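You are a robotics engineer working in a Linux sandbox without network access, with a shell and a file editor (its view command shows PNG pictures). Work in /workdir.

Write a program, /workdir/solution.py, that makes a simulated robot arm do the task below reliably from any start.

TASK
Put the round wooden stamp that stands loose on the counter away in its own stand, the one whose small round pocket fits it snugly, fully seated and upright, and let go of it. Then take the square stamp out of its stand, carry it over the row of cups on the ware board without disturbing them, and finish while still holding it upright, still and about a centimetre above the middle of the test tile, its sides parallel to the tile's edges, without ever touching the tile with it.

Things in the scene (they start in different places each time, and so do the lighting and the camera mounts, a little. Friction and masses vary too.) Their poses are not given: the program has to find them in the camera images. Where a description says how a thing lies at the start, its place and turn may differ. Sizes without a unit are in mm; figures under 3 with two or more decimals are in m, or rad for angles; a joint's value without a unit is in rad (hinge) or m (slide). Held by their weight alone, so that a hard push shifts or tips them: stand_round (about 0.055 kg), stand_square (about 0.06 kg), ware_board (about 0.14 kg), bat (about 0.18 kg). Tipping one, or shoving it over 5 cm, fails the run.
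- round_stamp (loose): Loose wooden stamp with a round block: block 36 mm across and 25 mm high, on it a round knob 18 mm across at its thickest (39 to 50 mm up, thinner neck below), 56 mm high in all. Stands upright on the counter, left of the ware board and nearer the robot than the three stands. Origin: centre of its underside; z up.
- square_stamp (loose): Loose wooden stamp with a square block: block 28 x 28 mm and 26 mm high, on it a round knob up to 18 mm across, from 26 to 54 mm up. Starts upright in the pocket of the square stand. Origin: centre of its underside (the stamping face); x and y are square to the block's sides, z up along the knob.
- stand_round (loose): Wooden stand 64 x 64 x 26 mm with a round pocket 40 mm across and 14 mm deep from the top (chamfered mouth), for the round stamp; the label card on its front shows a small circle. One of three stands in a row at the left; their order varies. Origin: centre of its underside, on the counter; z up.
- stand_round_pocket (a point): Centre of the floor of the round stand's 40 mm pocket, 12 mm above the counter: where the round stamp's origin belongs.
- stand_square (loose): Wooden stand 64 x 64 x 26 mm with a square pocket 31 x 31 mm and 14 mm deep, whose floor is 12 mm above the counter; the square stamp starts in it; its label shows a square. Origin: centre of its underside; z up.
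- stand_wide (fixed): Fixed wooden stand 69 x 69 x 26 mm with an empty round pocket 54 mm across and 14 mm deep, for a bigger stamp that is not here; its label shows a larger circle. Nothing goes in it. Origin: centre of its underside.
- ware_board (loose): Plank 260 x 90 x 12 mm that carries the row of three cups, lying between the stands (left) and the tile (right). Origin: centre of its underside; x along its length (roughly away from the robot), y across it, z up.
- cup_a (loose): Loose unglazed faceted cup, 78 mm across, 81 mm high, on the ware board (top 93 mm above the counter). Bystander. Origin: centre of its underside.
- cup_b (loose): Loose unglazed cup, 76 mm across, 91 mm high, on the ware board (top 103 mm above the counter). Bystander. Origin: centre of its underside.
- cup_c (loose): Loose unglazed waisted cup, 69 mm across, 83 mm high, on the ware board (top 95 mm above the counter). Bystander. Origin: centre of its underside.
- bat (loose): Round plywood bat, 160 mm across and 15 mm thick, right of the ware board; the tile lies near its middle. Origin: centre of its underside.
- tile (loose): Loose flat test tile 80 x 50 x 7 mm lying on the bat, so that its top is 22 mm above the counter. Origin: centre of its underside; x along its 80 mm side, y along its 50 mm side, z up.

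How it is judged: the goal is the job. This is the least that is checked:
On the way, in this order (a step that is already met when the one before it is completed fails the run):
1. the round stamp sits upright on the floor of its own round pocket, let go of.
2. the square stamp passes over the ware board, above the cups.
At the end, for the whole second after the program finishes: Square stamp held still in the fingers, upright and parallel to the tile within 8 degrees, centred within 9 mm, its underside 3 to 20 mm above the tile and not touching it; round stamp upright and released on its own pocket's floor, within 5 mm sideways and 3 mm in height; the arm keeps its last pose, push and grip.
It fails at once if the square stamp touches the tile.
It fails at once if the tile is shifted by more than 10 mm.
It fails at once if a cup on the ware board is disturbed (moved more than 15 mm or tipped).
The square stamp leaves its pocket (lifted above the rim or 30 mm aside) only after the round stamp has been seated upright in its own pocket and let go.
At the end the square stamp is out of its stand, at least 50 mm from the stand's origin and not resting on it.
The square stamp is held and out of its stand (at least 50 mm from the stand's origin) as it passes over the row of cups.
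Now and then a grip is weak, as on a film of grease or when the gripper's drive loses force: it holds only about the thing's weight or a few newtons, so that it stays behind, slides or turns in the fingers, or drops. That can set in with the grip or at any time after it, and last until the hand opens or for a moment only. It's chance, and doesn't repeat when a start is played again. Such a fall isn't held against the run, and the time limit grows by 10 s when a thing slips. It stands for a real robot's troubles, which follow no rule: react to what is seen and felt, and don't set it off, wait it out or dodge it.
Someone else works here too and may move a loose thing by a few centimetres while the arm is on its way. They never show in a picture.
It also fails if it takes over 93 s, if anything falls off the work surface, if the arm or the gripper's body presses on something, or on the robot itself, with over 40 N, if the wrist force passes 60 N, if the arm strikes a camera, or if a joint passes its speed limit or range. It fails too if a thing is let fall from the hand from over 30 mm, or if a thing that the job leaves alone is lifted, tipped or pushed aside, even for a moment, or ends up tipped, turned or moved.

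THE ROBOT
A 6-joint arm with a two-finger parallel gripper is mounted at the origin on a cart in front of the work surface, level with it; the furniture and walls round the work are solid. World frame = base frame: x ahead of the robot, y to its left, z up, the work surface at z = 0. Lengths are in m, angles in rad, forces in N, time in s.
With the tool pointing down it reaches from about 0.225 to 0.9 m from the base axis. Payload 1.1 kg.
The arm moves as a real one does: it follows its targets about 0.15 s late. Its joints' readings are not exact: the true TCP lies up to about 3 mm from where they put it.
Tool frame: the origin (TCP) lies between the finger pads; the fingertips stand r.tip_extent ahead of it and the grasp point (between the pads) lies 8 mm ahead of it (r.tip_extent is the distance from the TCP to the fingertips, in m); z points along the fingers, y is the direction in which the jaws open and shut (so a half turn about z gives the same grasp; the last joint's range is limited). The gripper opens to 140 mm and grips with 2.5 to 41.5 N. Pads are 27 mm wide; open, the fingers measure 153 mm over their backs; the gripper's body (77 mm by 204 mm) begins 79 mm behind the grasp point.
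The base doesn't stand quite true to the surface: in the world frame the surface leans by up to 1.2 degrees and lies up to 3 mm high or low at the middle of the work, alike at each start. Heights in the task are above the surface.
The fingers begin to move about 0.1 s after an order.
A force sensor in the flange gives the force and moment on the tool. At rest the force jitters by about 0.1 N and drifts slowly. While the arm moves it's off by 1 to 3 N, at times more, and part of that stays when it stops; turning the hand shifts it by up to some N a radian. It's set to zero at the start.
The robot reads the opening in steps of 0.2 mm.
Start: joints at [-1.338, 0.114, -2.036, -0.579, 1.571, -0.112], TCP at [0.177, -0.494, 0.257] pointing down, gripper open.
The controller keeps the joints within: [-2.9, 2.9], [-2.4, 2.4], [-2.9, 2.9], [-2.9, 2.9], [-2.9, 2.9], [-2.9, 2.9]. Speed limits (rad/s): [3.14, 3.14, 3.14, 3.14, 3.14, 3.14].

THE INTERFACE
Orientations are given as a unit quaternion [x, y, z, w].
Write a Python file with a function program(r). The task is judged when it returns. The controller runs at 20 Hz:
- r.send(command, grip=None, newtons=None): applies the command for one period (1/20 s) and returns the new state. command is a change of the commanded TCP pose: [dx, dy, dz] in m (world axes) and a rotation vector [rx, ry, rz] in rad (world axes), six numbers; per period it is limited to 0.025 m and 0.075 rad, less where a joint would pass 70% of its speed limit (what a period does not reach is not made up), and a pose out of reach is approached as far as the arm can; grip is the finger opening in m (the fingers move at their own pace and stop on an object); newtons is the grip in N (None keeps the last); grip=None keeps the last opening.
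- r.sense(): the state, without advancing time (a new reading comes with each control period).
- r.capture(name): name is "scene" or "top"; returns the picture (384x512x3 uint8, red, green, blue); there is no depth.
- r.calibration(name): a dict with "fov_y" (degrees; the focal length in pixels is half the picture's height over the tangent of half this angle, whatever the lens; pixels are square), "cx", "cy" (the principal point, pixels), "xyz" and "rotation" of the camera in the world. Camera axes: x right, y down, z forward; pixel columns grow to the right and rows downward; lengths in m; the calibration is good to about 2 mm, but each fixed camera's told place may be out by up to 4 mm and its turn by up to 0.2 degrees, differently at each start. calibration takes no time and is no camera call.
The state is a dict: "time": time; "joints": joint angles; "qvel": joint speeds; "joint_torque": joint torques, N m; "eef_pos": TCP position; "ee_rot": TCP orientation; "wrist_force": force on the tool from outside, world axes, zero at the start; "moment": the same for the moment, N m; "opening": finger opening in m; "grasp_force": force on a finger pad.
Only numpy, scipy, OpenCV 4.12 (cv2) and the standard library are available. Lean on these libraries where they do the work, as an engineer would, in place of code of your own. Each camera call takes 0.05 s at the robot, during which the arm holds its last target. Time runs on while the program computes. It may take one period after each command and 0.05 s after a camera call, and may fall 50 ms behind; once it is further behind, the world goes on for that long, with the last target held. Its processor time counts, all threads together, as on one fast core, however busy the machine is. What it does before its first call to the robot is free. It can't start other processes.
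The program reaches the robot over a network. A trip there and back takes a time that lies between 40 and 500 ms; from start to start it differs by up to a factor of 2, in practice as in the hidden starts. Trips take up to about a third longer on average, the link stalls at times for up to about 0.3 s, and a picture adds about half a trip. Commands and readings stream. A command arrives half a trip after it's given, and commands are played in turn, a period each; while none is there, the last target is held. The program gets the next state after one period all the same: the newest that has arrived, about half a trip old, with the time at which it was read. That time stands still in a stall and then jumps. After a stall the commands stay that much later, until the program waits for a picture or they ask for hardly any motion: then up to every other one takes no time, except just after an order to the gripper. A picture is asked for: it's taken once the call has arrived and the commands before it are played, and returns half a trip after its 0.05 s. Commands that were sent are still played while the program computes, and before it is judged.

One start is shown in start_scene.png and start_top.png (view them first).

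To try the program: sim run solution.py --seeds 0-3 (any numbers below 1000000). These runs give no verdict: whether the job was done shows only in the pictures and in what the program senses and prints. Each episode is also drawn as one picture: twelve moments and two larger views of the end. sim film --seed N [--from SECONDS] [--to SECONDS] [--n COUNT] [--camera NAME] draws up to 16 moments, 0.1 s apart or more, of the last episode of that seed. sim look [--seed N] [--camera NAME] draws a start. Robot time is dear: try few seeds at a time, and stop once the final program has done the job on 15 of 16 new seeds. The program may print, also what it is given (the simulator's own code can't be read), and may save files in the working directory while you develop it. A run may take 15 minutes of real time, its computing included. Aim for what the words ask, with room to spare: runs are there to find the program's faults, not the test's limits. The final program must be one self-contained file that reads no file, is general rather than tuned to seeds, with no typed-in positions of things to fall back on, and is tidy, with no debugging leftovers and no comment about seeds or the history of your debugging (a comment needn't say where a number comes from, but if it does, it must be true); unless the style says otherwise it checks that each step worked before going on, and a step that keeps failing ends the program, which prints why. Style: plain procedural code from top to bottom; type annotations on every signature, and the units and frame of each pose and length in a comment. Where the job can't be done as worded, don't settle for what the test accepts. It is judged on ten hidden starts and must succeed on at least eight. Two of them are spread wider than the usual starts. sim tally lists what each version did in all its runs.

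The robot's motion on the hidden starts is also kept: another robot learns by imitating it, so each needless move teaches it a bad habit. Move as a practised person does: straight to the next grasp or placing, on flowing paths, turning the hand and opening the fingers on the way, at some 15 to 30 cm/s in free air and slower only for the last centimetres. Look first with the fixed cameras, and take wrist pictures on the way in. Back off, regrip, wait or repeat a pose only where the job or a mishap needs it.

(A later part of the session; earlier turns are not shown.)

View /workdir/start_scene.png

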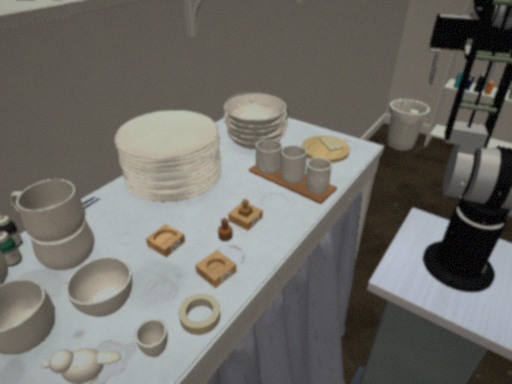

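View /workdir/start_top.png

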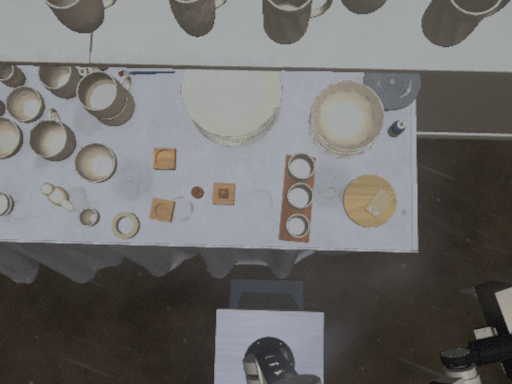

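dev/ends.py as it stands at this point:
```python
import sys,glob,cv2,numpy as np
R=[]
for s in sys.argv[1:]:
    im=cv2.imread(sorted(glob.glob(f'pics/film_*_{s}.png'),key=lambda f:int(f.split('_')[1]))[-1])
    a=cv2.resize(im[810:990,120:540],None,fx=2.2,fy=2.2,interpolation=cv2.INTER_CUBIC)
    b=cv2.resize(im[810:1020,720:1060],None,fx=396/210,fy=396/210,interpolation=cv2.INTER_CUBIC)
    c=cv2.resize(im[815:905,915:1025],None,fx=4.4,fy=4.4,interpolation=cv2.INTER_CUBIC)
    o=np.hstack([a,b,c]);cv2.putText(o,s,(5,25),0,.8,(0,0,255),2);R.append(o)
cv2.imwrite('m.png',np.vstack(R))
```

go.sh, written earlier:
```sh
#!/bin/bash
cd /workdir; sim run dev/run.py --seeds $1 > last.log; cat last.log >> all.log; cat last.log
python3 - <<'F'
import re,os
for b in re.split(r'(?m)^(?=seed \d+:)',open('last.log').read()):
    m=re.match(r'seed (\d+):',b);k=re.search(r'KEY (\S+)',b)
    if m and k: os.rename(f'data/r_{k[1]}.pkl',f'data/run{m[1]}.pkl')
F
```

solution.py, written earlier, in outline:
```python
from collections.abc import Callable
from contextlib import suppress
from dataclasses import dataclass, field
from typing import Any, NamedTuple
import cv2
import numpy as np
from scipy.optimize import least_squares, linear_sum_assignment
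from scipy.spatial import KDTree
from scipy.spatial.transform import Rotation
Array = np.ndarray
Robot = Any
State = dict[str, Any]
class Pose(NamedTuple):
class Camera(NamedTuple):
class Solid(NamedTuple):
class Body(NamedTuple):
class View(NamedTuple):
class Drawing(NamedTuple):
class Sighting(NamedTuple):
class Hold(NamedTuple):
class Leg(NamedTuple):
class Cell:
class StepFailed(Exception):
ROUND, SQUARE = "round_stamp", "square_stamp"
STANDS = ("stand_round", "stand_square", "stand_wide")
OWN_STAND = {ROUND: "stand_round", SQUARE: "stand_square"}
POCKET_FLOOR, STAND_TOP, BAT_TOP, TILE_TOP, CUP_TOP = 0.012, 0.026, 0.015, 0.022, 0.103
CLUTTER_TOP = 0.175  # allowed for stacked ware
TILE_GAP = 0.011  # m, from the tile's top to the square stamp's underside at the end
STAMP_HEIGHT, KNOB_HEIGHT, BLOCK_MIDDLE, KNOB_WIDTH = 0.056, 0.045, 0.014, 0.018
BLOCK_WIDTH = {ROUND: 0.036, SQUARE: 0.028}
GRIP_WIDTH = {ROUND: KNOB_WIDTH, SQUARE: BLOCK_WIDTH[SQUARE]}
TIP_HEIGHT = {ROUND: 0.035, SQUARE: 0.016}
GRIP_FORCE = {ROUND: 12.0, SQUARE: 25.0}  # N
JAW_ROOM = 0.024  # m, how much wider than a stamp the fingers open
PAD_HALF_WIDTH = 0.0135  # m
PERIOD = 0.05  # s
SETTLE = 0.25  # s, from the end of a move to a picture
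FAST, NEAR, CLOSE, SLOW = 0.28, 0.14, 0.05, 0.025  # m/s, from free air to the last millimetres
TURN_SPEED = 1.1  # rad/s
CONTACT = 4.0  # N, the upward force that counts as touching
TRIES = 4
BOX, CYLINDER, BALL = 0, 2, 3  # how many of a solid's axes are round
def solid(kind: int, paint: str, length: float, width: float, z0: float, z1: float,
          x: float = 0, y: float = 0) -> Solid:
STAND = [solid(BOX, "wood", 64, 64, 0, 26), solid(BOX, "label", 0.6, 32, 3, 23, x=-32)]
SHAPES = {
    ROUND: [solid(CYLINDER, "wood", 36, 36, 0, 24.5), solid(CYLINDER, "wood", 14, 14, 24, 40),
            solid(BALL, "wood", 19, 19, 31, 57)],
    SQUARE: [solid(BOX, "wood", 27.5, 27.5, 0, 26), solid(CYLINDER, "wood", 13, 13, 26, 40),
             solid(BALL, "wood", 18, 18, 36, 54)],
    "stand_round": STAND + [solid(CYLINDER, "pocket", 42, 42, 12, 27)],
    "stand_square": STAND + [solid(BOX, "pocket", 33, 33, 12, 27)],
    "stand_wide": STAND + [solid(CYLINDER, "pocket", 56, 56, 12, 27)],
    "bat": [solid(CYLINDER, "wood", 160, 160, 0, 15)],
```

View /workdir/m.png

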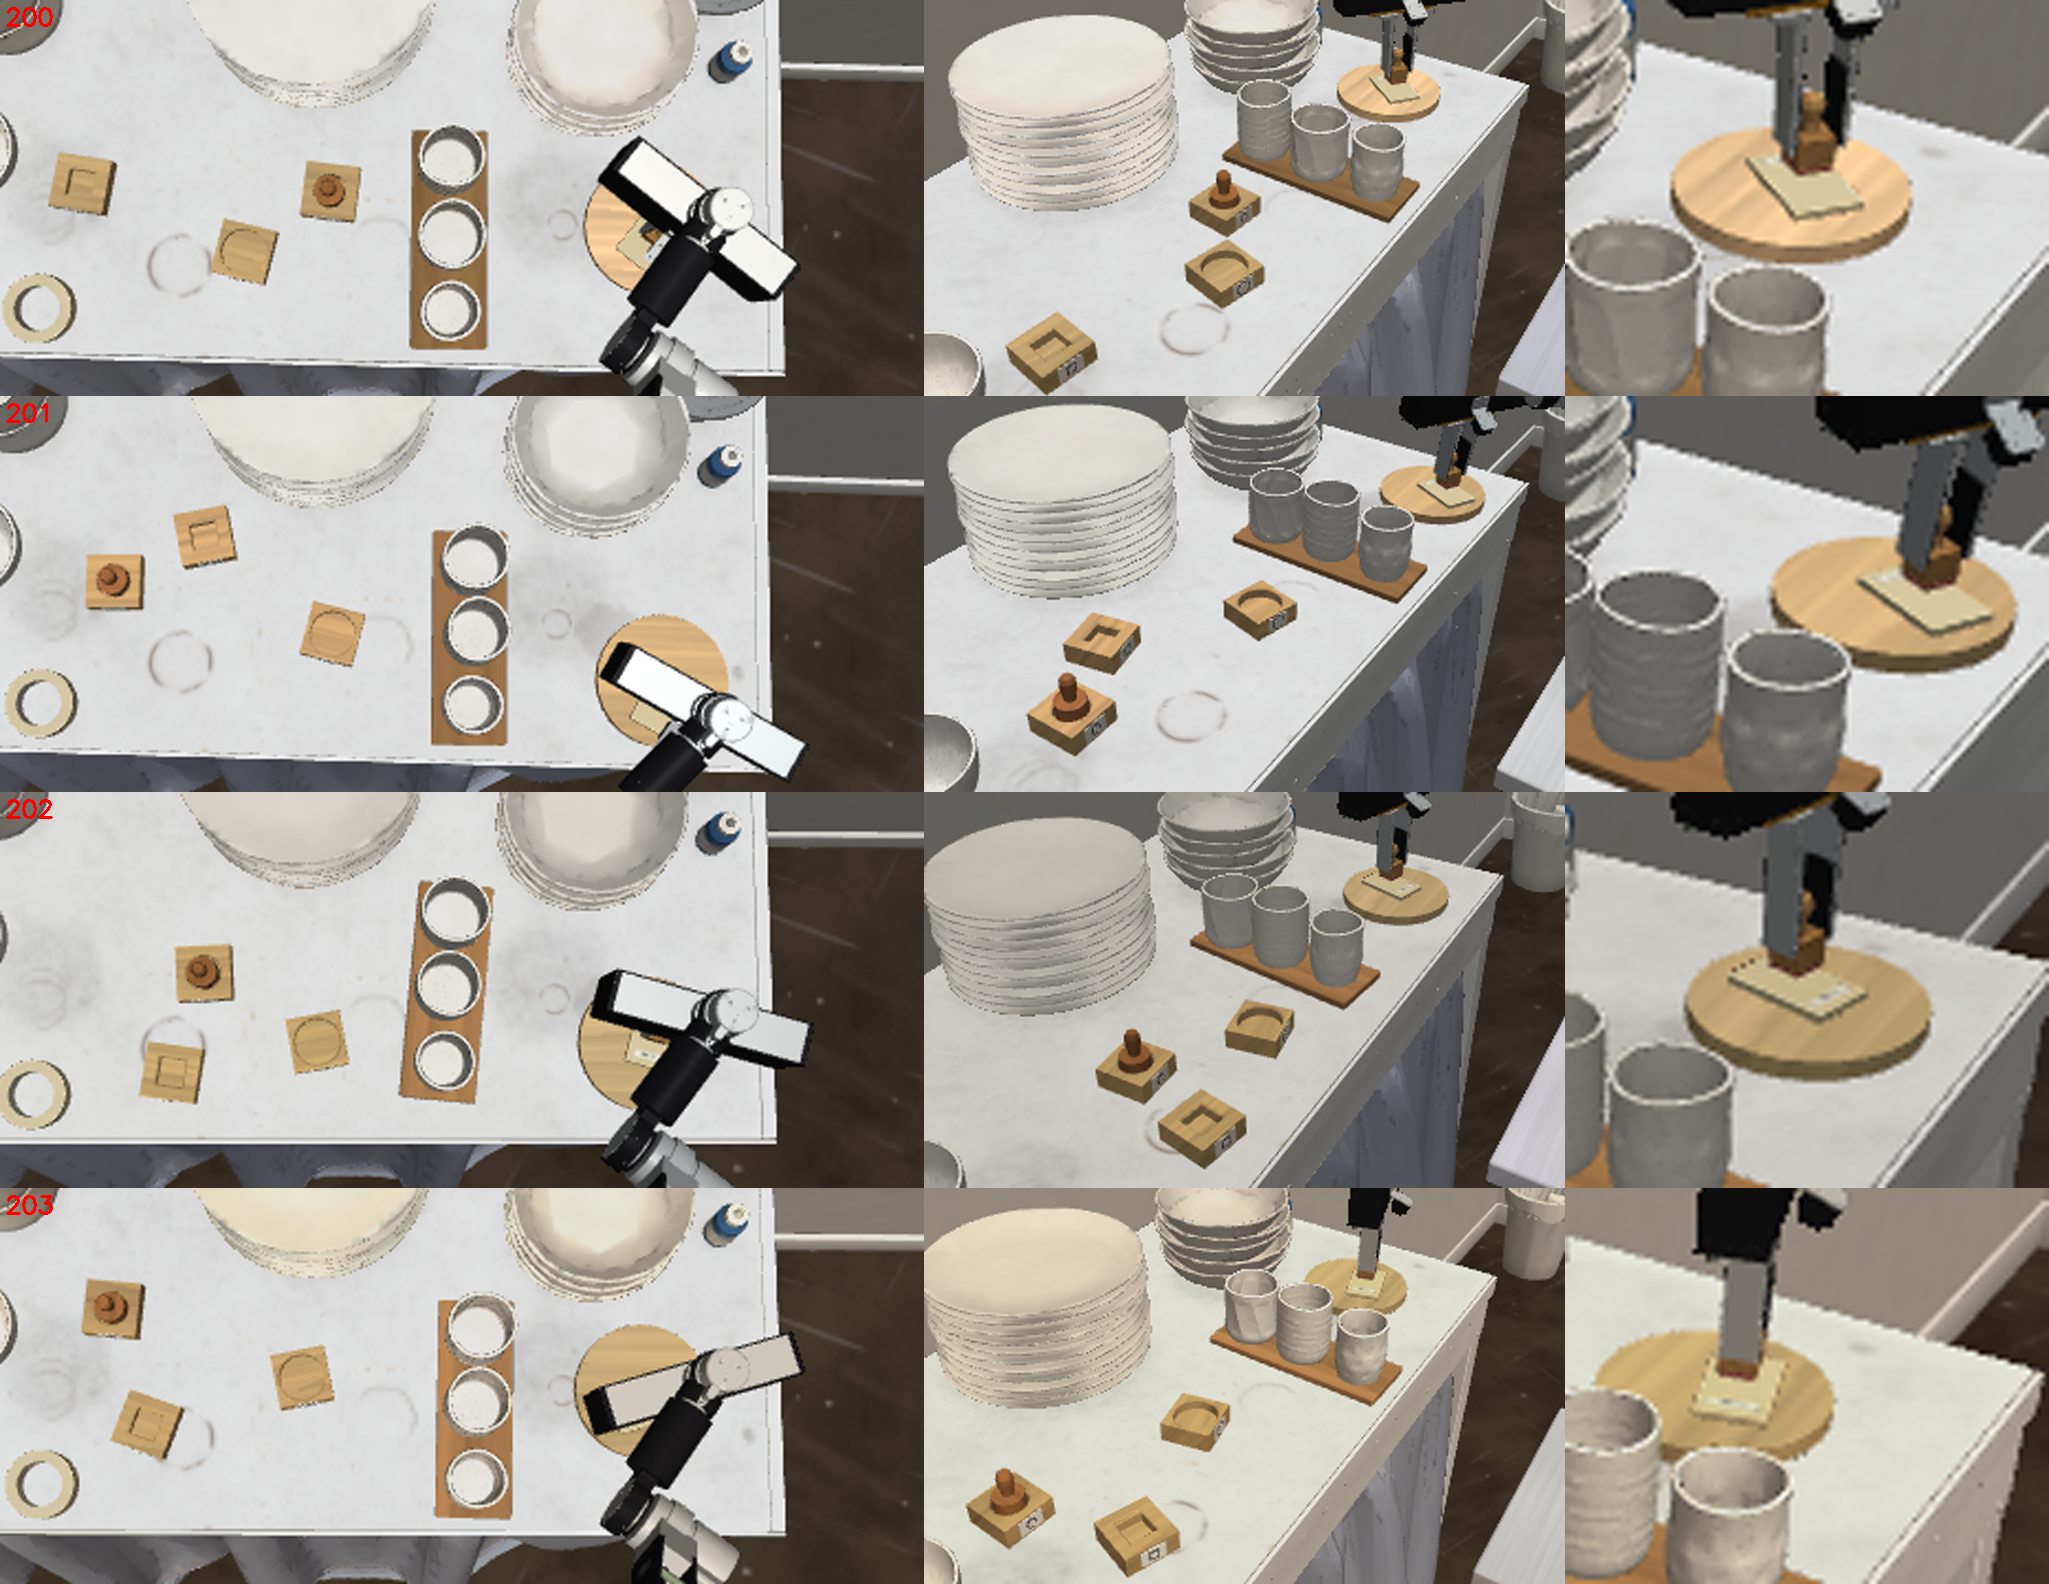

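```bash
cd /workdir && sim run solution.py --seeds 204-207 | tee -a final.log | grep -v drawn; python3 dev/ends.py 204 205 206 207
```

View /workdir/m.png

```text
seed 204: ran (20.27 s, 0.77 s of it while the program computed)
  peaks (forces smoothed over 0.04 s; joint_speed as a share of its limit): {'wrist_N': 8.73, 'joint_speed': 0.27}
  printed:
    Done: the round stamp is seated and the square stamp is held over the tile.
seed 205: ran (29.93 s, 0.99 s of it while the program computed)
  peaks (forces smoothed over 0.04 s; joint_speed as a share of its limit): {'wrist_N': 7.08, 'joint_speed': 0.49}; upsets: ['round_stamp was moved 21 mm at 4.2 s']
  printed:
    Done: the round stamp is seated and the square stamp is held over the tile.
seed 206: ran (23.59 s, 0.78 s of it while the program computed)
  peaks (forces smoothed over 0.04 s; joint_speed as a share of its limit): {'wrist_N': 9.85, 'joint_speed': 0.37}; upsets: ['round_stamp was moved 22 mm at 4.3 s']
  printed:
    Done: the round stamp is seated and the square stamp is held over the tile.
seed 207: ran (23.94 s, 0.88 s of it while the program computed)
  peaks (forces smoothed over 0.04 s; joint_speed as a share of its limit): {'wrist_N': 6.35, 'joint_speed': 0.24}; upsets: ['round_stamp was moved 16 mm at 4.0 s']
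  printed:
    Done: the round stamp is seated and the square stamp is held over the tile.
4 run
```

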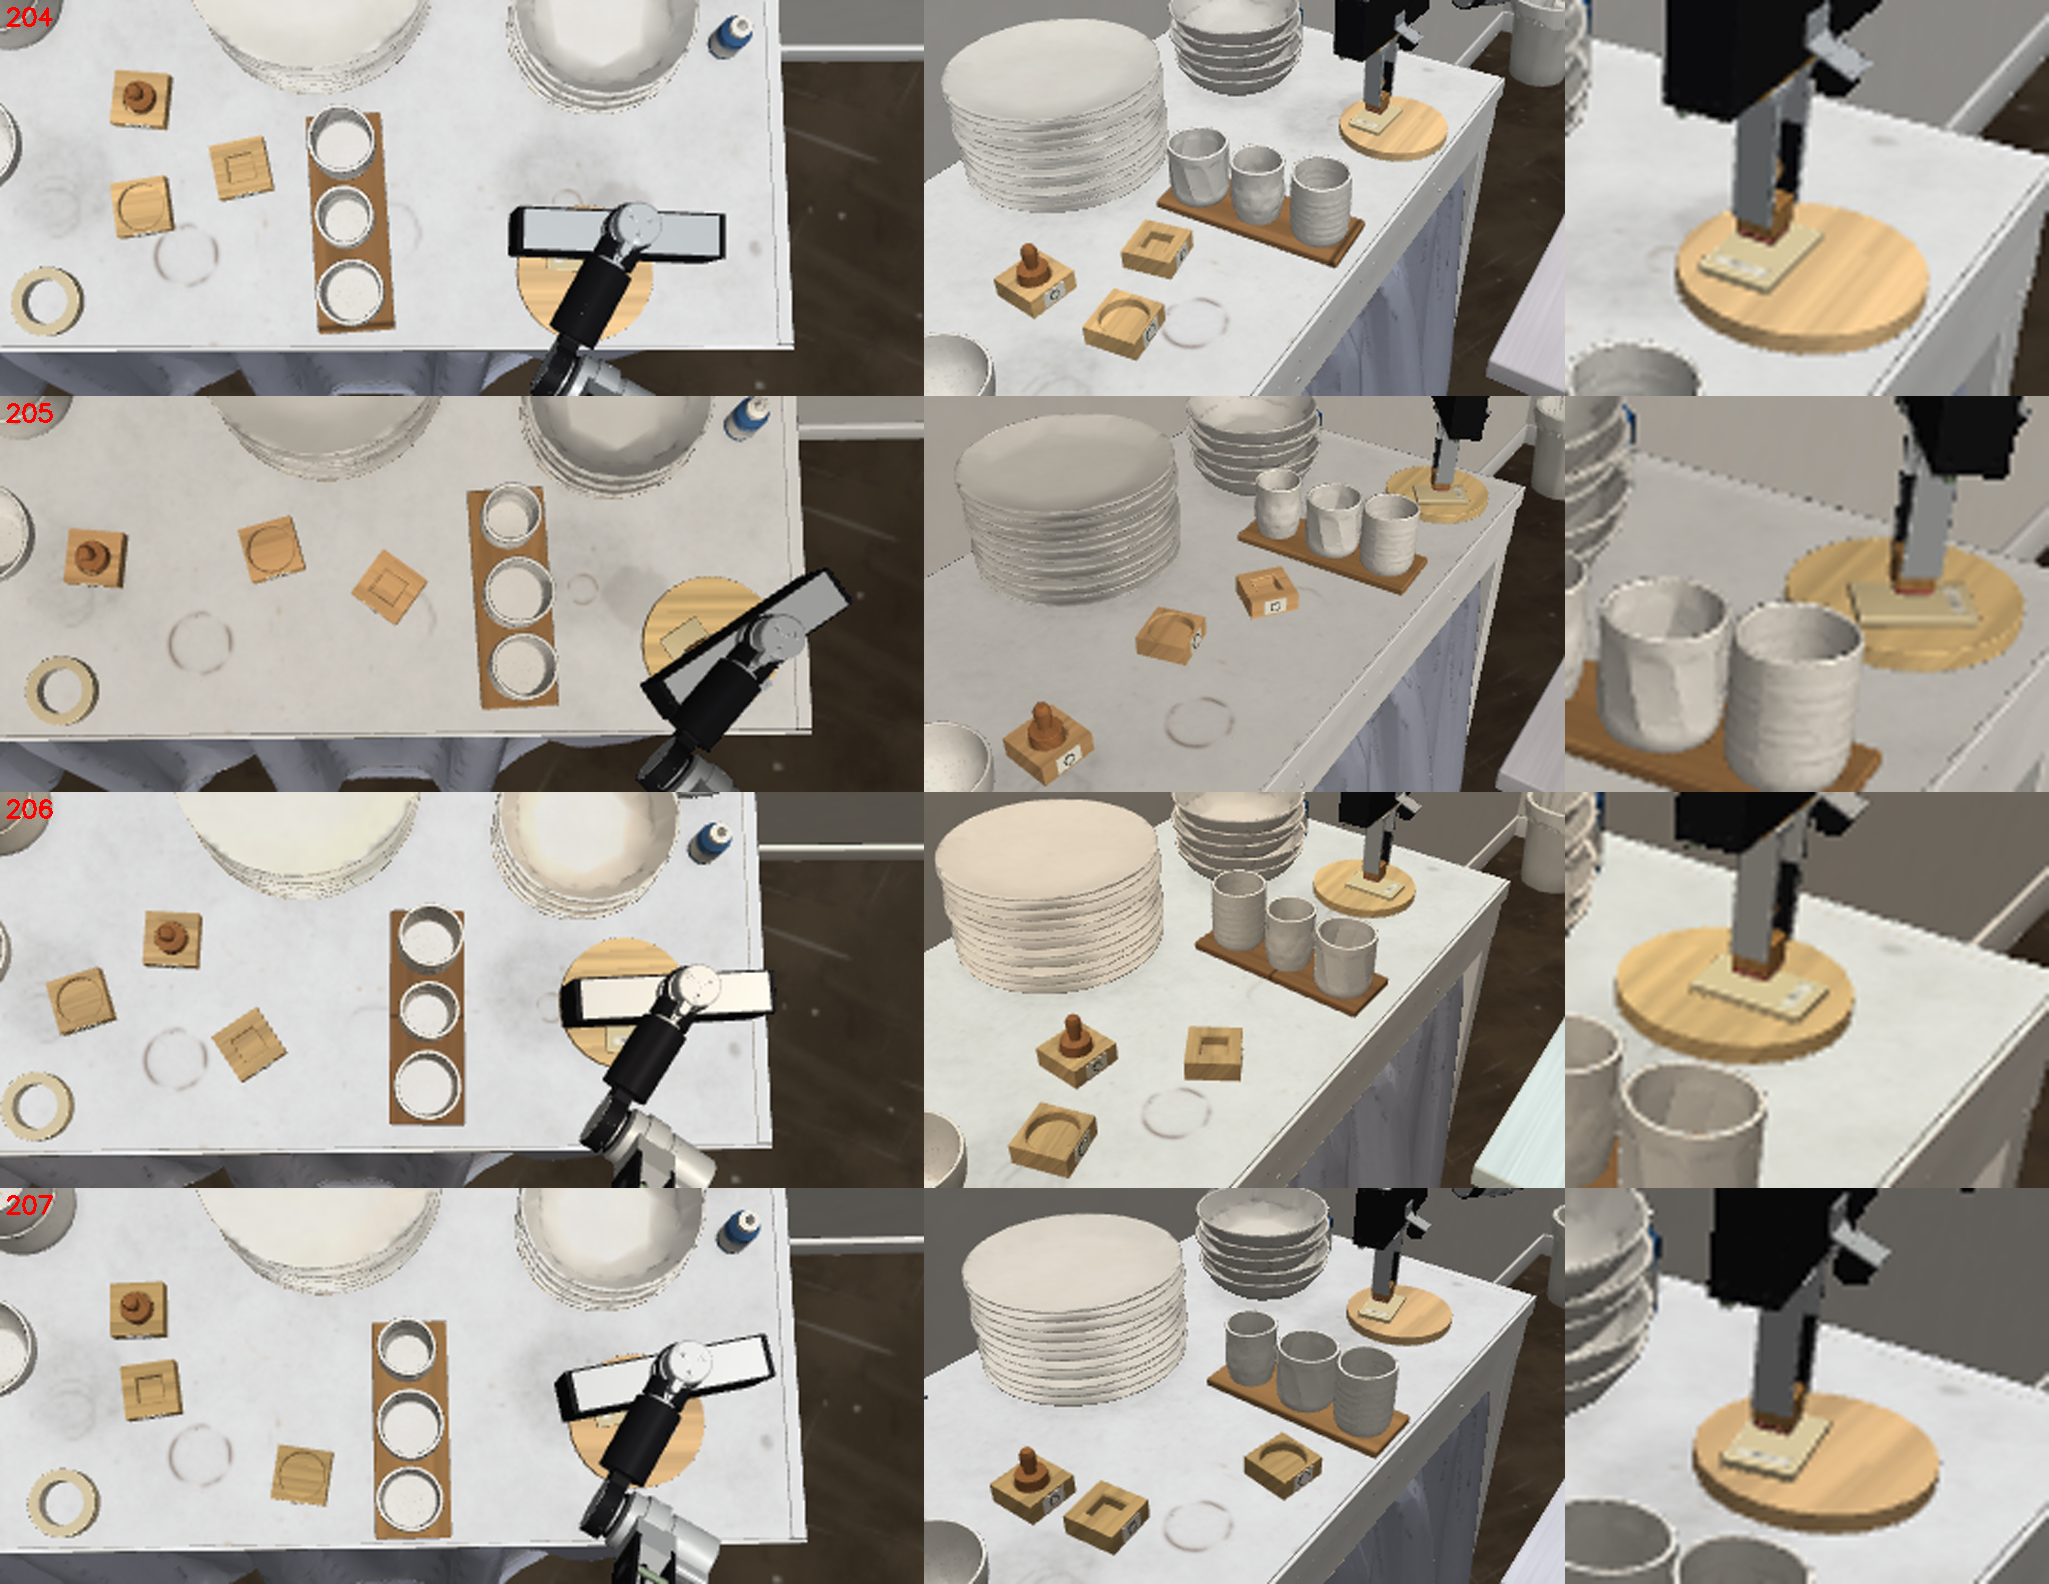

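```bash
cd /workdir && sim film --seed 205 --from 4 --to 29 --n 16 --camera scene; ls -t pics | head -1; cp pics/$(ls -t pics | head -1) t.png
```

View /workdir/t.png

```text
picture: /workdir/pics/part_5_205.png
part_5_205.png
```

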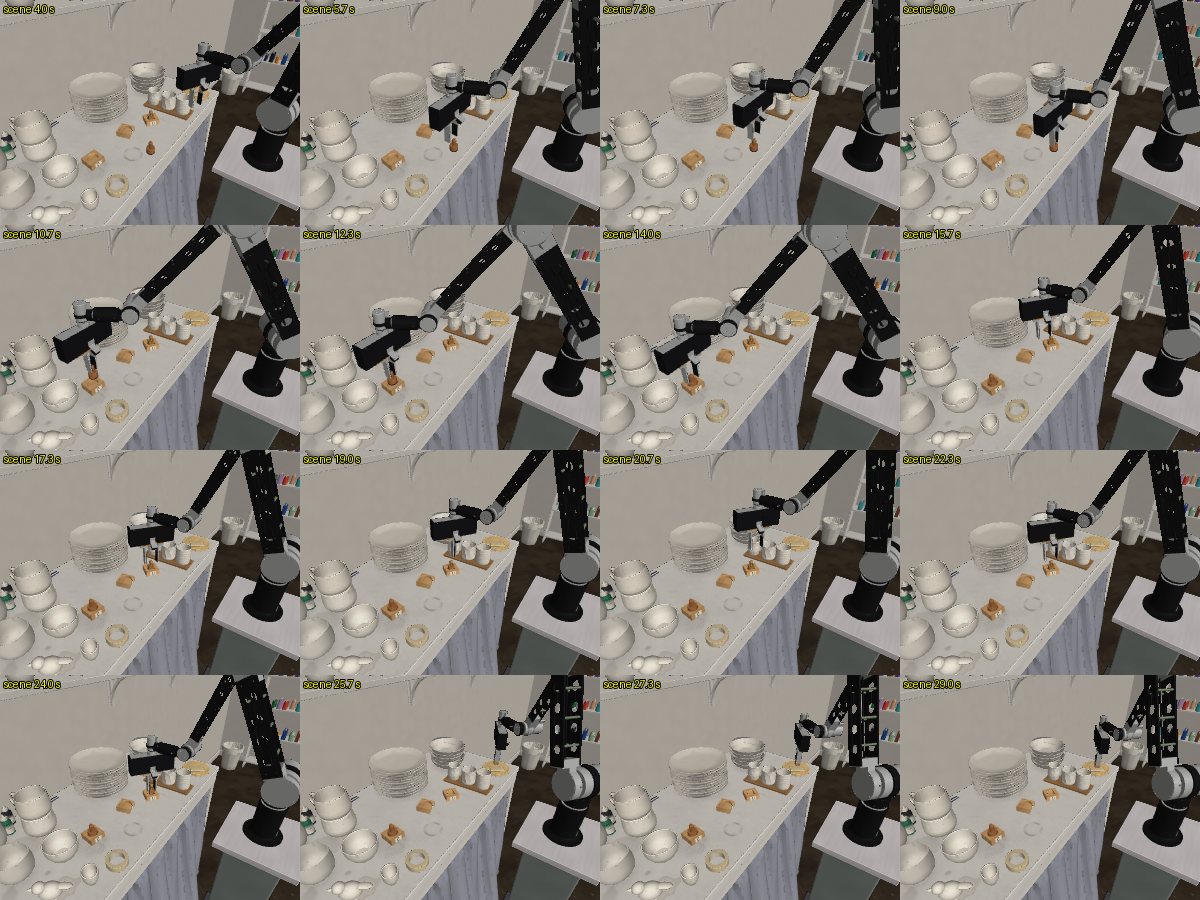

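```bash
cd /workdir && sim film --seed 205 --from 17.4 --to 23.4 --n 16 --camera scene; cp pics/$(ls -t pics | head -1) t.png
```

View /workdir/t.png

```text
picture: /workdir/pics/part_6_205.png
```

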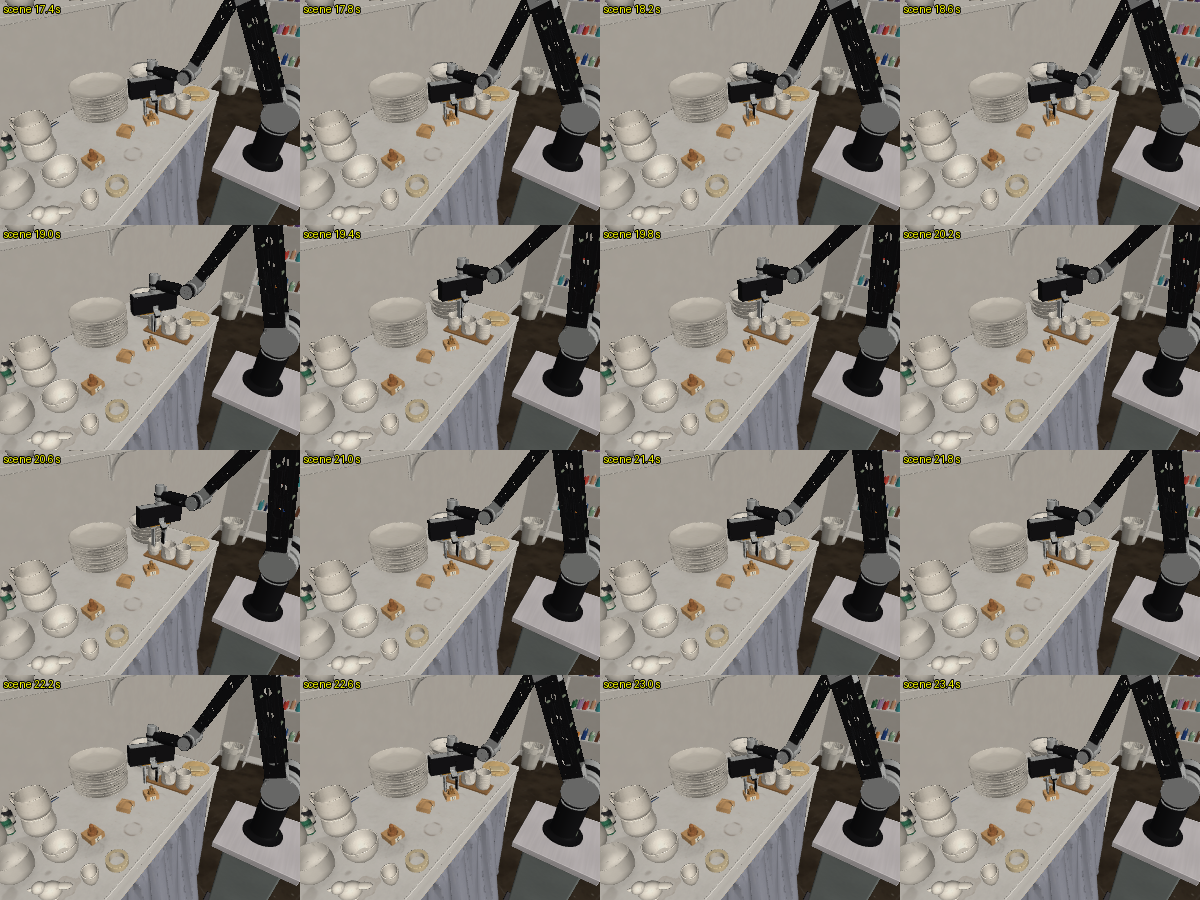

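```bash
cd /workdir && sim run solution.py --seeds 208-211 | tee -a final.log | grep -v drawn; python3 dev/ends.py 208 209 210 211
```

View /workdir/m.png

```text
seed 208: ran (22.57 s, 0.92 s of it while the program computed)
  peaks (forces smoothed over 0.04 s; joint_speed as a share of its limit): {'wrist_N': 7.03, 'joint_speed': 0.24}
  printed:
    Done: the round stamp is seated and the square stamp is held over the tile.
seed 209: ran (20.86 s, 0.82 s of it while the program computed)
  peaks (forces smoothed over 0.04 s; joint_speed as a share of its limit): {'wrist_N': 16.21, 'joint_speed': 0.26}
  printed:
    Done: the round stamp is seated and the square stamp is held over the tile.
seed 210: ran (23.37 s, 0.87 s of it while the program computed)
  peaks (forces smoothed over 0.04 s; joint_speed as a share of its limit): {'wrist_N': 24.63, 'joint_speed': 0.26}; upsets: ['round_stamp was moved 23 mm at 4.7 s']
  printed:
    Done: the round stamp is seated and the square stamp is held over the tile.
seed 211: ran (24.06 s, 0.88 s of it while the program computed)
  peaks (forces smoothed over 0.04 s; joint_speed as a share of its limit): {'wrist_N': 7.65, 'joint_speed': 0.29}; upsets: ['round_stamp was moved 22 mm at 4.1 s']
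  printed:
    Done: the round stamp is seated and the square stamp is held over the tile.
4 run
```

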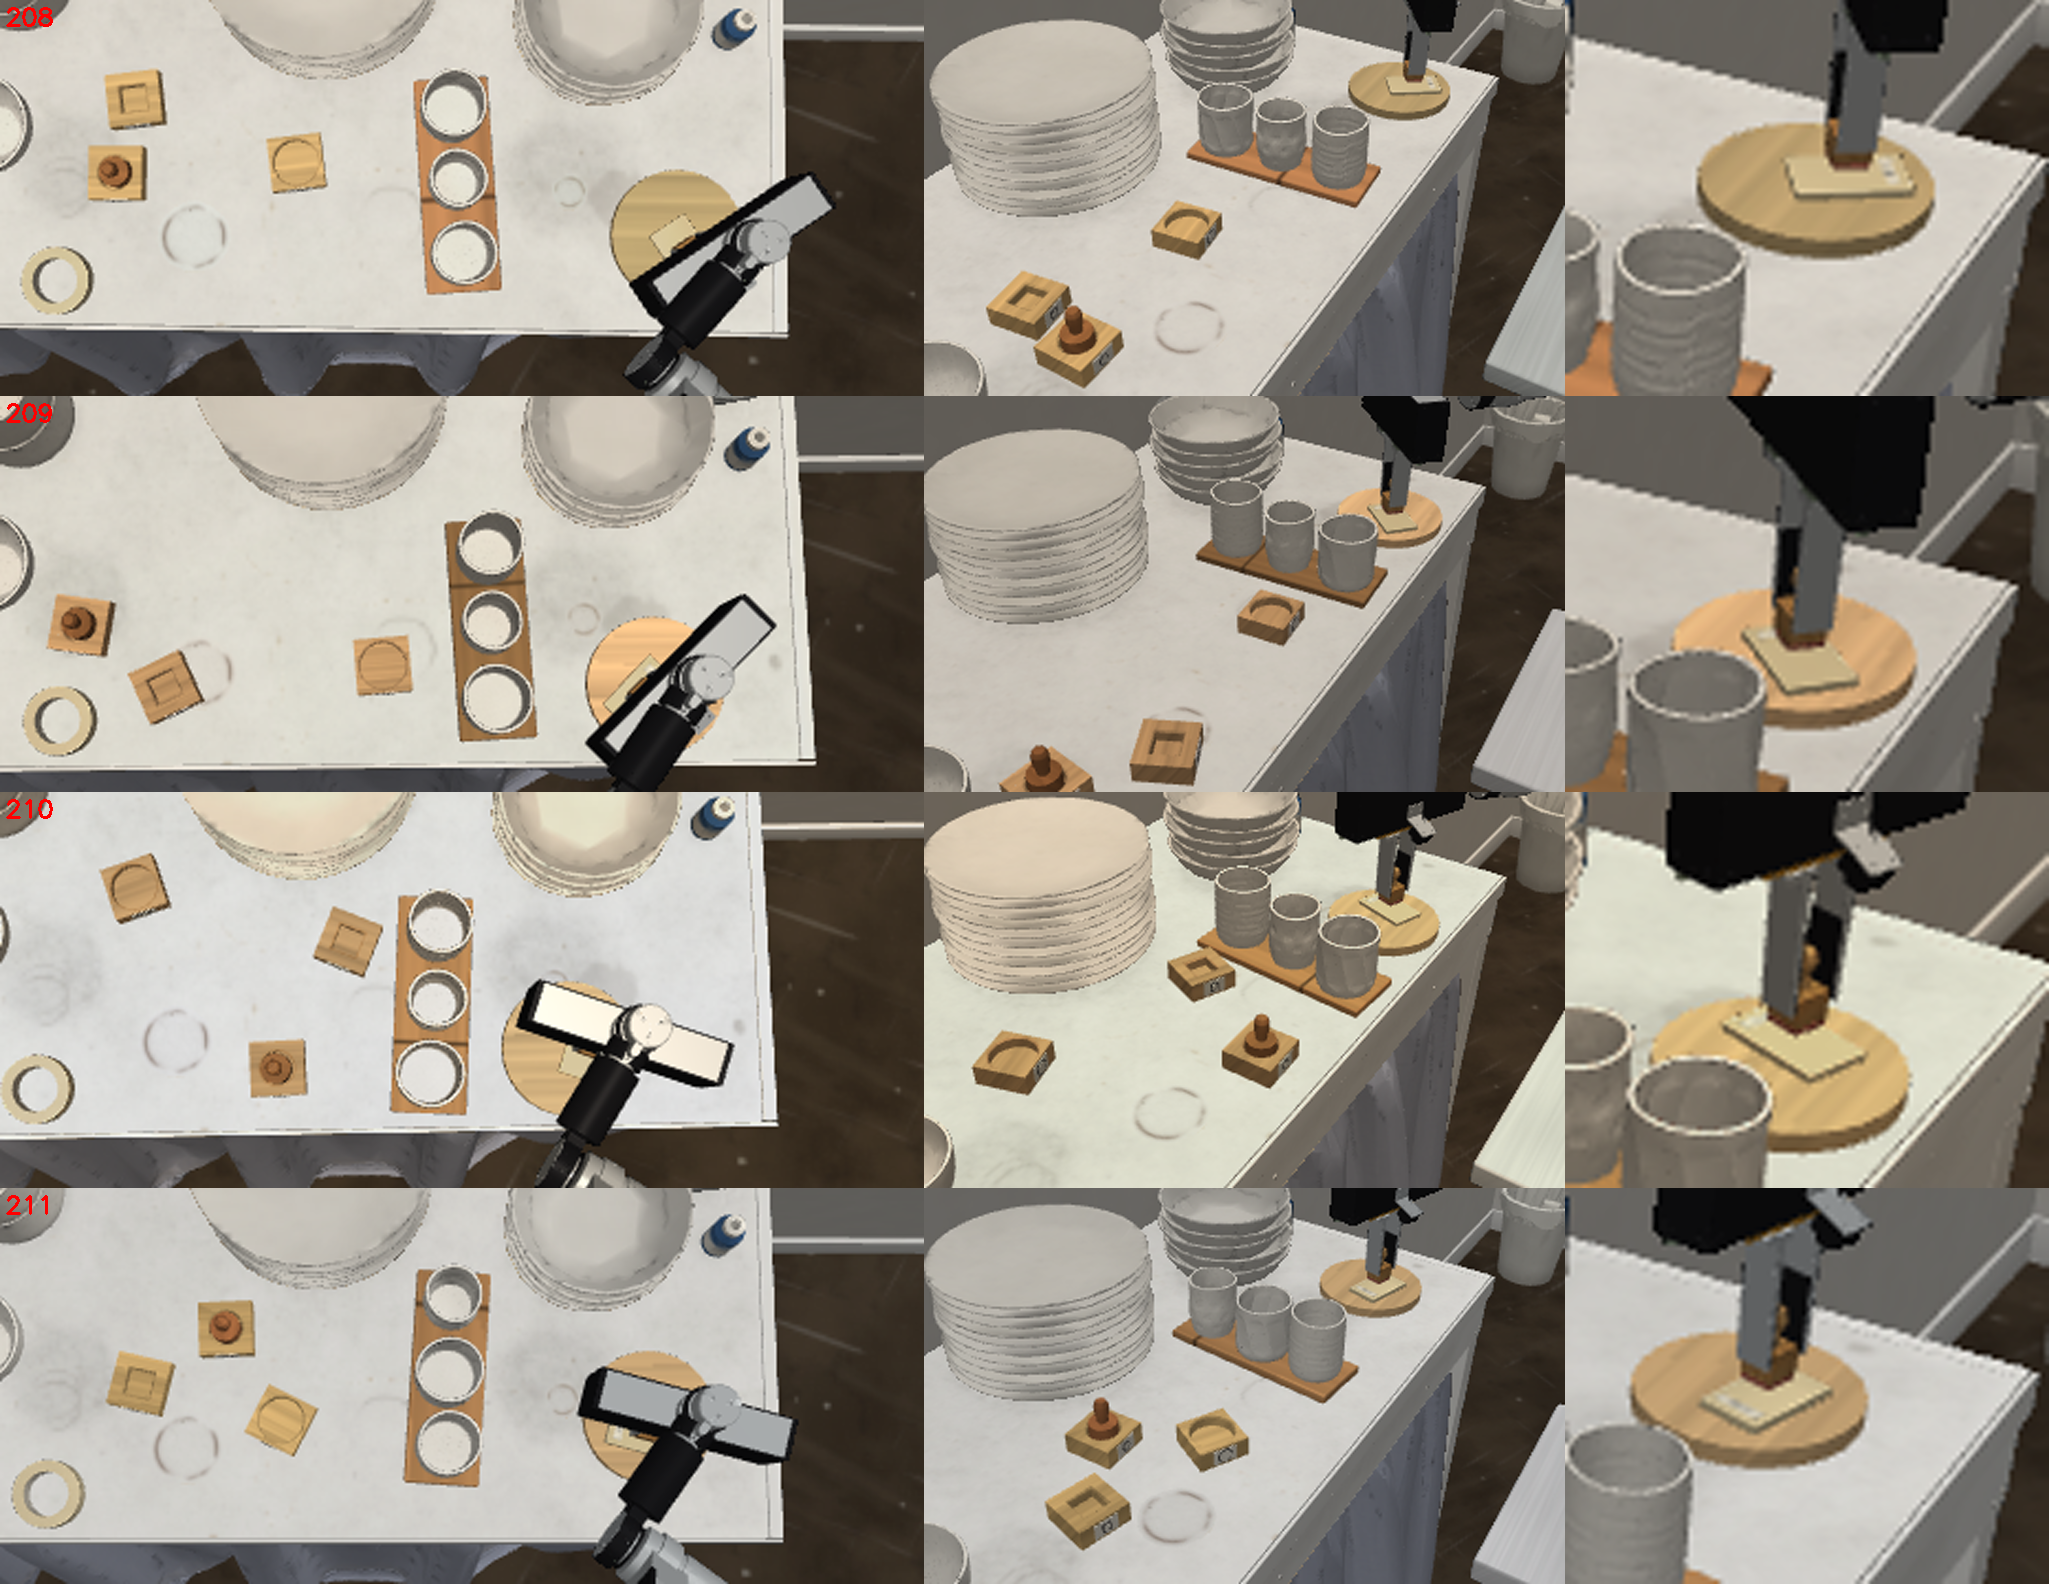

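```bash
cd /workdir && sim tally | tail -2; dev/go.sh 210; python3 - <<'F'
import pickle,numpy as np,sys
sys.path[:0]=['.','dev'];import solution
L=pickle.load(open('data/run210.pkl','rb'))
for c,g,s in L['states']:
    if np.linalg.norm(s['wrist_force'])>4.5: print(round(s['time'],2),s['wrist_force'].round(1),(s['eef_pos']*1e3).round(1),(c[:3]*1e3).round(1),round(s['opening']*1e3,1))
F
```

```text
version 7, dev/run.py: 15 runs, on seeds 0,4,7,10-16,18-19,1031,1081; peak wrist force 18 N, highest fall 105 mm, largest shift of a thing to be left alone 2 mm
version 8, solution.py as it stands: 12 runs, on seeds 200-211; peak wrist force 25 N, highest fall 0 mm, largest shift of a thing to be left alone 0 mm
seed 210: ran (23.52 s, 0.9 s of it while the program computed)
  peaks (forces smoothed over 0.04 s; joint_speed as a share of its limit): {'wrist_N': 15.44, 'joint_speed': 0.26}; upsets: ['round_stamp was moved 23 mm at 4.7 s']
  printed:
     1.29 survey(1.54) plane L -3.8 R -0.1 bat[ 430 -193] tile[ 430 -214] stand_round[410 155] stand_square[561  69] stand_wide[629 325] round_stamp[522 391] ware_board[485 -30] square_stamp[561  69]
     6.33 look(0.57) plane L -1.3 R 1.4 lag [0.1, -0.3, 0.5] yaw 0 lean 0
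     6.33 relocate(0.10) ['round_stamp'] moved 22.4 presence 1.00
     7.61 look(0.42) plane L -1.0 R 1.6 lag [0.2, -0.1, 0.6] yaw 0 lean 0
     7.61 relocate(0.10) ['round_stamp'] moved 0.0 presence 1.00
     8.96 grip(0.08) True open 17.5 gf 12.0 F [-2.4  0.5  0.3] tip [504.2, 382.3, 34.2]
    11.35 look(0.41) plane L -1.0 R 2.3 lag [0.4, 0.3, 0.8] yaw 0 lean 0
    11.35 relocate(0.15) ['stand_round'] moved 0.3 presence 1.00
    11.38 measure_hold(0.09) [-0.2, 0.0, -35.9] -> [-0.2, 0.0, -35.9] False
    13.07 seat(0.87) True open 17.5 gf 12.0 F [-3.4 -1.  10.2] tip [411.9, 158.7, 47.6]
    15.55 look(0.27) plane L -0.7 R 3.0 lag [-0.3, 0.3, 0.7] yaw -22 lean 0
    15.62 relocate(0.18) ['stand_square', 'square_stamp'] moved 0.4 presence 0.87
          locate ['round_stamp'] shift 1.6 presence 0.76
    17.11 grip(0.10) True open 26.9 gf 25.0 F [-0.9  0.2  0.1] tip [562.6, 73.0, 29.7]
    20.57 look(0.44) plane L -1.2 R 2.5 lag [0.1, -0.2, 0.5] yaw -19 lean 0
          locate ['bat', 'tile'] shift 0.1 presence 0.91
          locate ['tile'] shift 1.1 presence 0.65
    20.57 has_tile_moved(0.27) False
    20.62 measure_hold(0.07) [-0.6, 0.0, -17.2] -> [-0.6, 0.0, -17.2] False
    21.92 look(0.30) plane L -1.1 R 2.9 lag [0.1, -0.2, 0.6] yaw -19 lean 0
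    22.08 measure_hold(0.06) [-0.6, 0.0, -17.2] -> [-0.6, 0.0, -17.2] False
    22.08 present(1.32) True open 26.9 gf 25.0 F [-1.   0.5  0.3] tip [431.8, -211.0, 52.6]
    Done: the round stamp is seated and the square stamp is held over the tile.
    KEY 0.348692
seed 210 drawn, picture: /workdir/pics/film_66_210.png
1 run
13.07 [-3.4 -1.  10.2] [411.9 158.7  66.6] [0. 0. 0.] 17.5
13.14 [-6.1 -2.3 14.2] [412.6 158.8  66.7] [0. 0. 0.] 17.5
13.18 [-6.2 -1.9 15.4] [412.7 158.9  66.7] [0. 0. 0.] 17.5
13.24 [-6.5 -2.  15.3] [412.9 158.9  66.7] [0. 0. 0.] 17.5
13.31 [-6.3 -2.2 15.2] [413.  158.9  66.8] [0. 0. 0.] 17.5
13.35 [-6.4 -2.  14.9] [413.  158.9  66.8] [0. 0. 0.] 17.5
13.4 [-6.6 -2.  15. ] [413.  158.9  66.8] [0. 0. 0.] 17.5
13.41 [-6.4 -2.2 15.2] [413.  158.9  66.8] [0. 0. 0.] 17.5
13.45 [-6.4 -2.2 15.1] [413.  158.9  66.7] [0. 0. 0.] 17.5
14.85 [-3.8  1.4  2.3] [512.3 101.8 106.6] [0. 0. 0.] 51.9
17.38 [-2.6  0.3  4.2] [562.6  73.   48.7] [0. 0. 5.] 26.9
17.43 [-2.8  0.1  4.8] [562.6  73.   48.7] [-0.  -0.   6.4] 26.9
17.48 [-3.3  0.2  5.5] [562.6  73.1  48.6] [-0.  -0.1  7.6] 26.9
17.53 [-3.3  0.1  5.6] [562.6  73.1  48.6] [-0.1 -0.2  9. ] 26.9
17.58 [-3.2  0.3  5.6] [562.6  73.1  48.6] [-0.2 -0.4 10.5] 26.9
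```

```bash
cd /workdir && sim run solution.py --seeds 212-215 | tee -a final.log | grep -v drawn; python3 dev/ends.py 212 213 214 215; sim tally | tail -2; md5sum solution.py
```

View /workdir/m.png

```text
seed 212: ran (22.97 s, 0.79 s of it while the program computed)
  peaks (forces smoothed over 0.04 s; joint_speed as a share of its limit): {'wrist_N': 12.05, 'joint_speed': 0.27}
  printed:
    Done: the round stamp is seated and the square stamp is held over the tile.
seed 213: ran (22.1 s, 0.92 s of it while the program computed)
  peaks (forces smoothed over 0.04 s; joint_speed as a share of its limit): {'wrist_N': 7.7, 'joint_speed': 0.29}
  printed:
    Done: the round stamp is seated and the square stamp is held over the tile.
seed 214: ran (23.48 s, 0.93 s of it while the program computed)
  peaks (forces smoothed over 0.04 s; joint_speed as a share of its limit): {'wrist_N': 6.06, 'joint_speed': 0.29}; upsets: ['round_stamp was moved 24 mm at 4.1 s']
  printed:
    Done: the round stamp is seated and the square stamp is held over the tile.
seed 215: ran (23.56 s, 0.92 s of it while the program computed)
  peaks (forces smoothed over 0.04 s; joint_speed as a share of its limit): {'wrist_N': 9.4, 'joint_speed': 0.28}; upsets: ['round_stamp was moved 25 mm at 4.0 s']
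  printed:
    Done: the round stamp is seated and the square stamp is held over the tile.
4 run
version 7, dev/run.py: 16 runs, on seeds 0,4,7,10-16,18-19,210,1031,1081; peak wrist force 18 N, highest fall 105 mm, largest shift of a thing to be left alone 2 mm
version 8, solution.py as it stands: 16 runs, on seeds 200-215; peak wrist force 25 N, highest fall 0 mm, largest shift of a thing to be left alone 0 mm
d9aa2cdd47550244ec8348990ed4d5c1  solution.py
```

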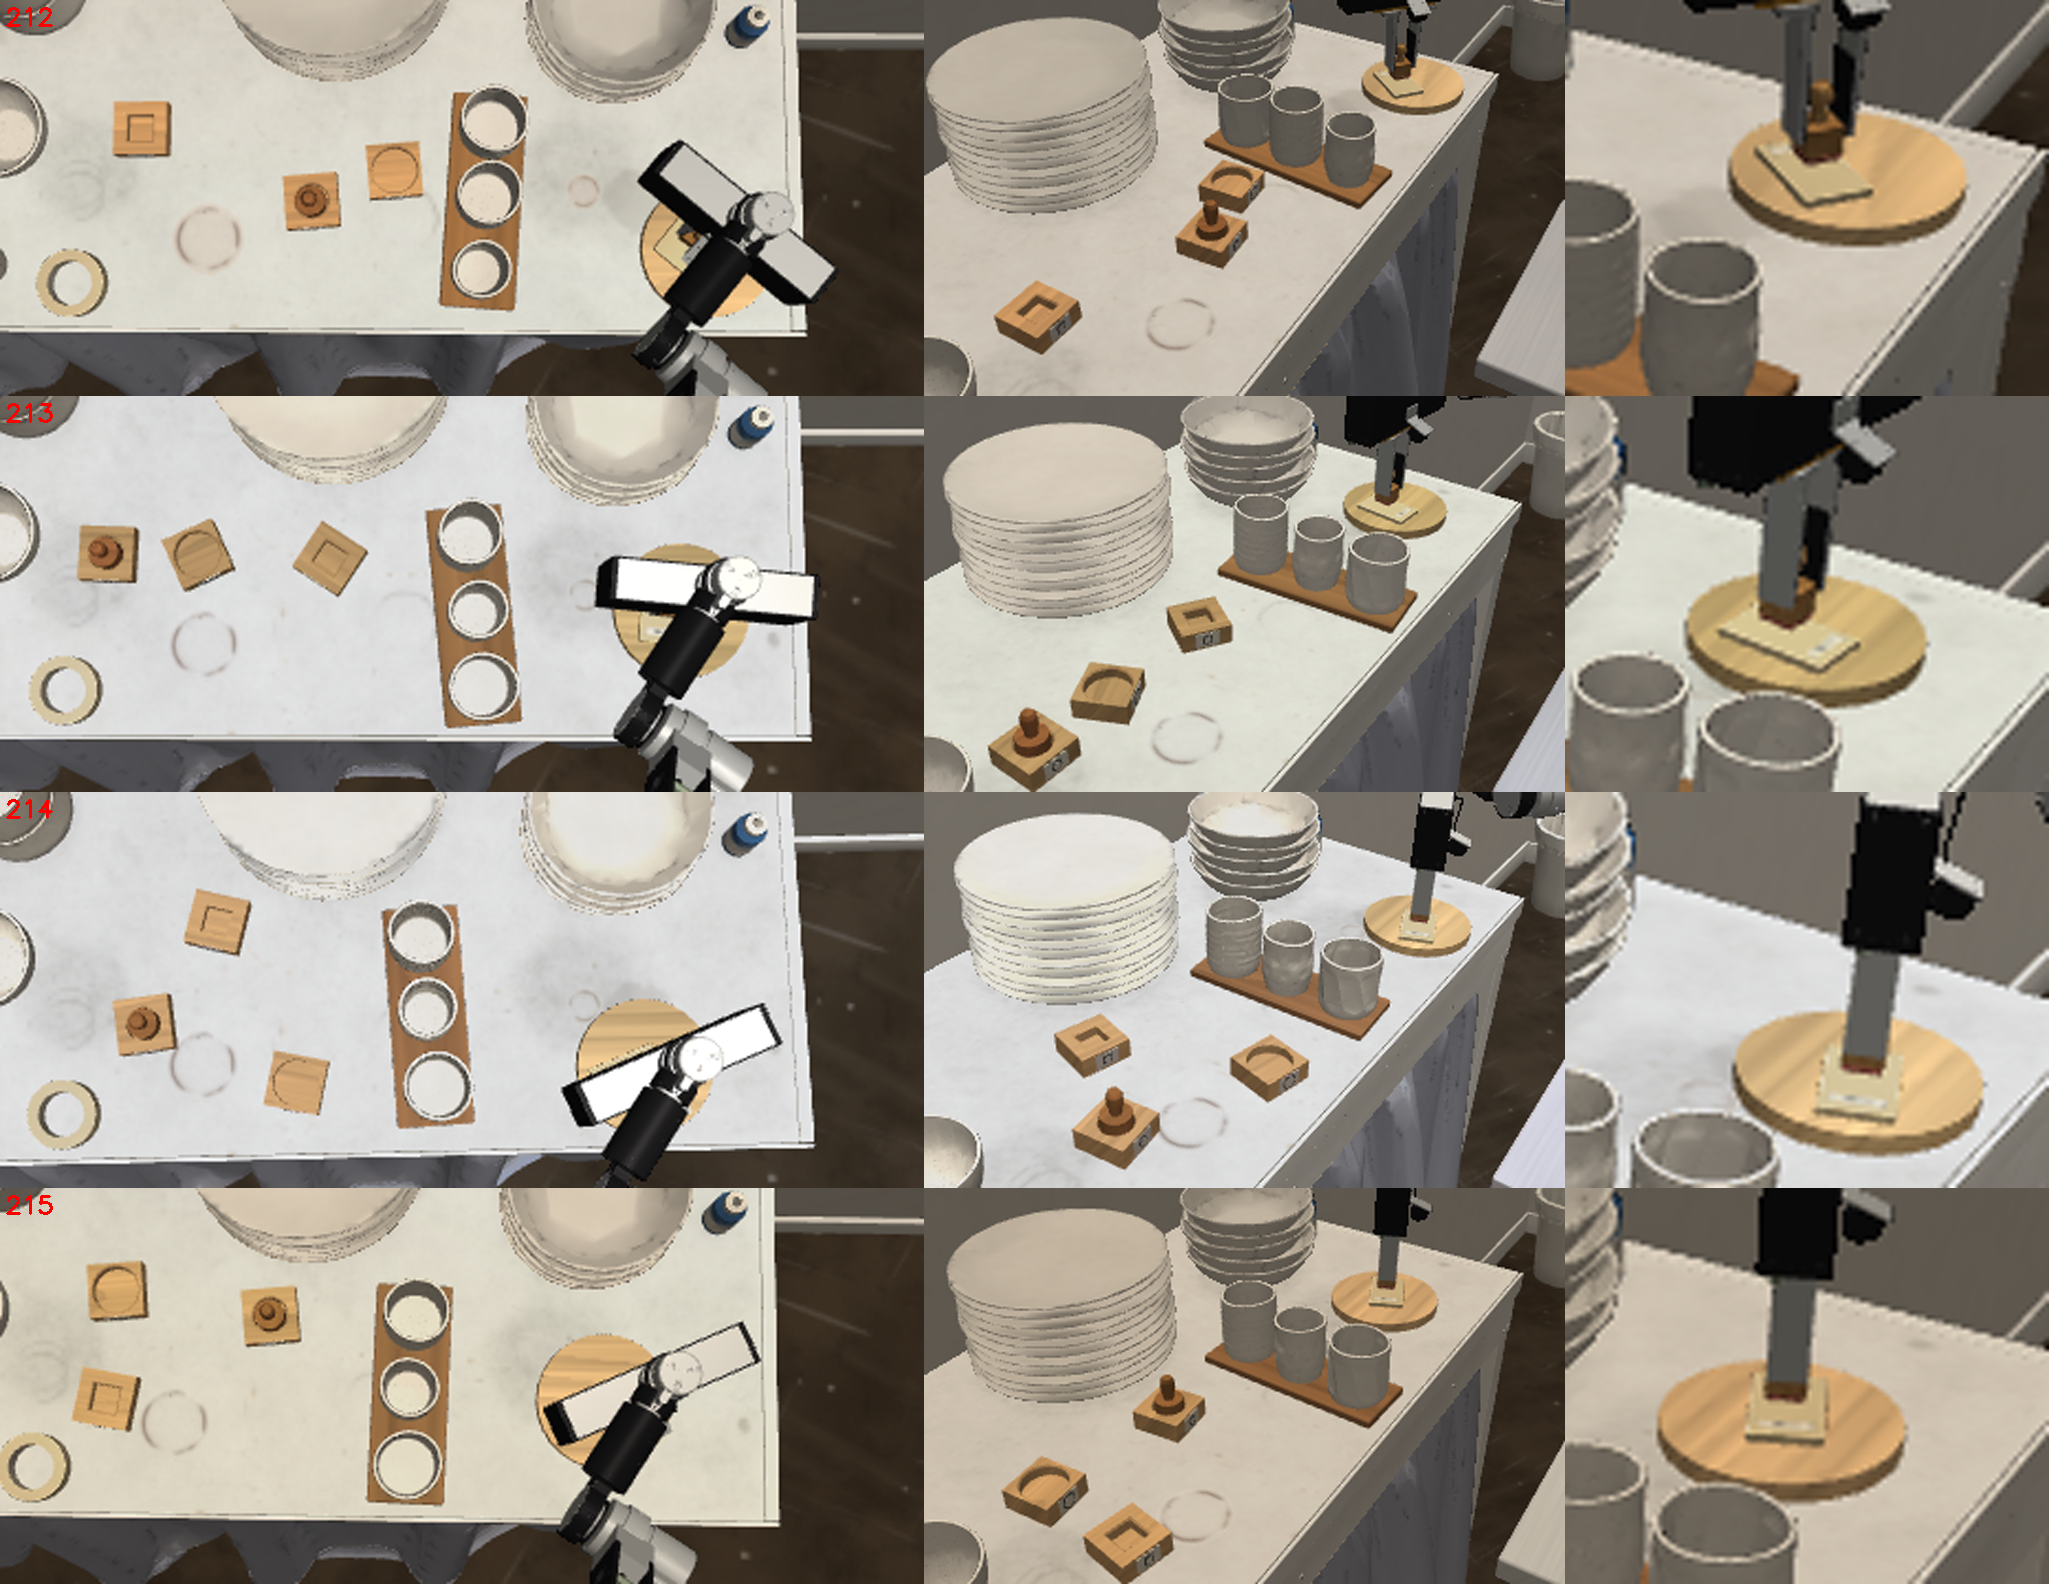

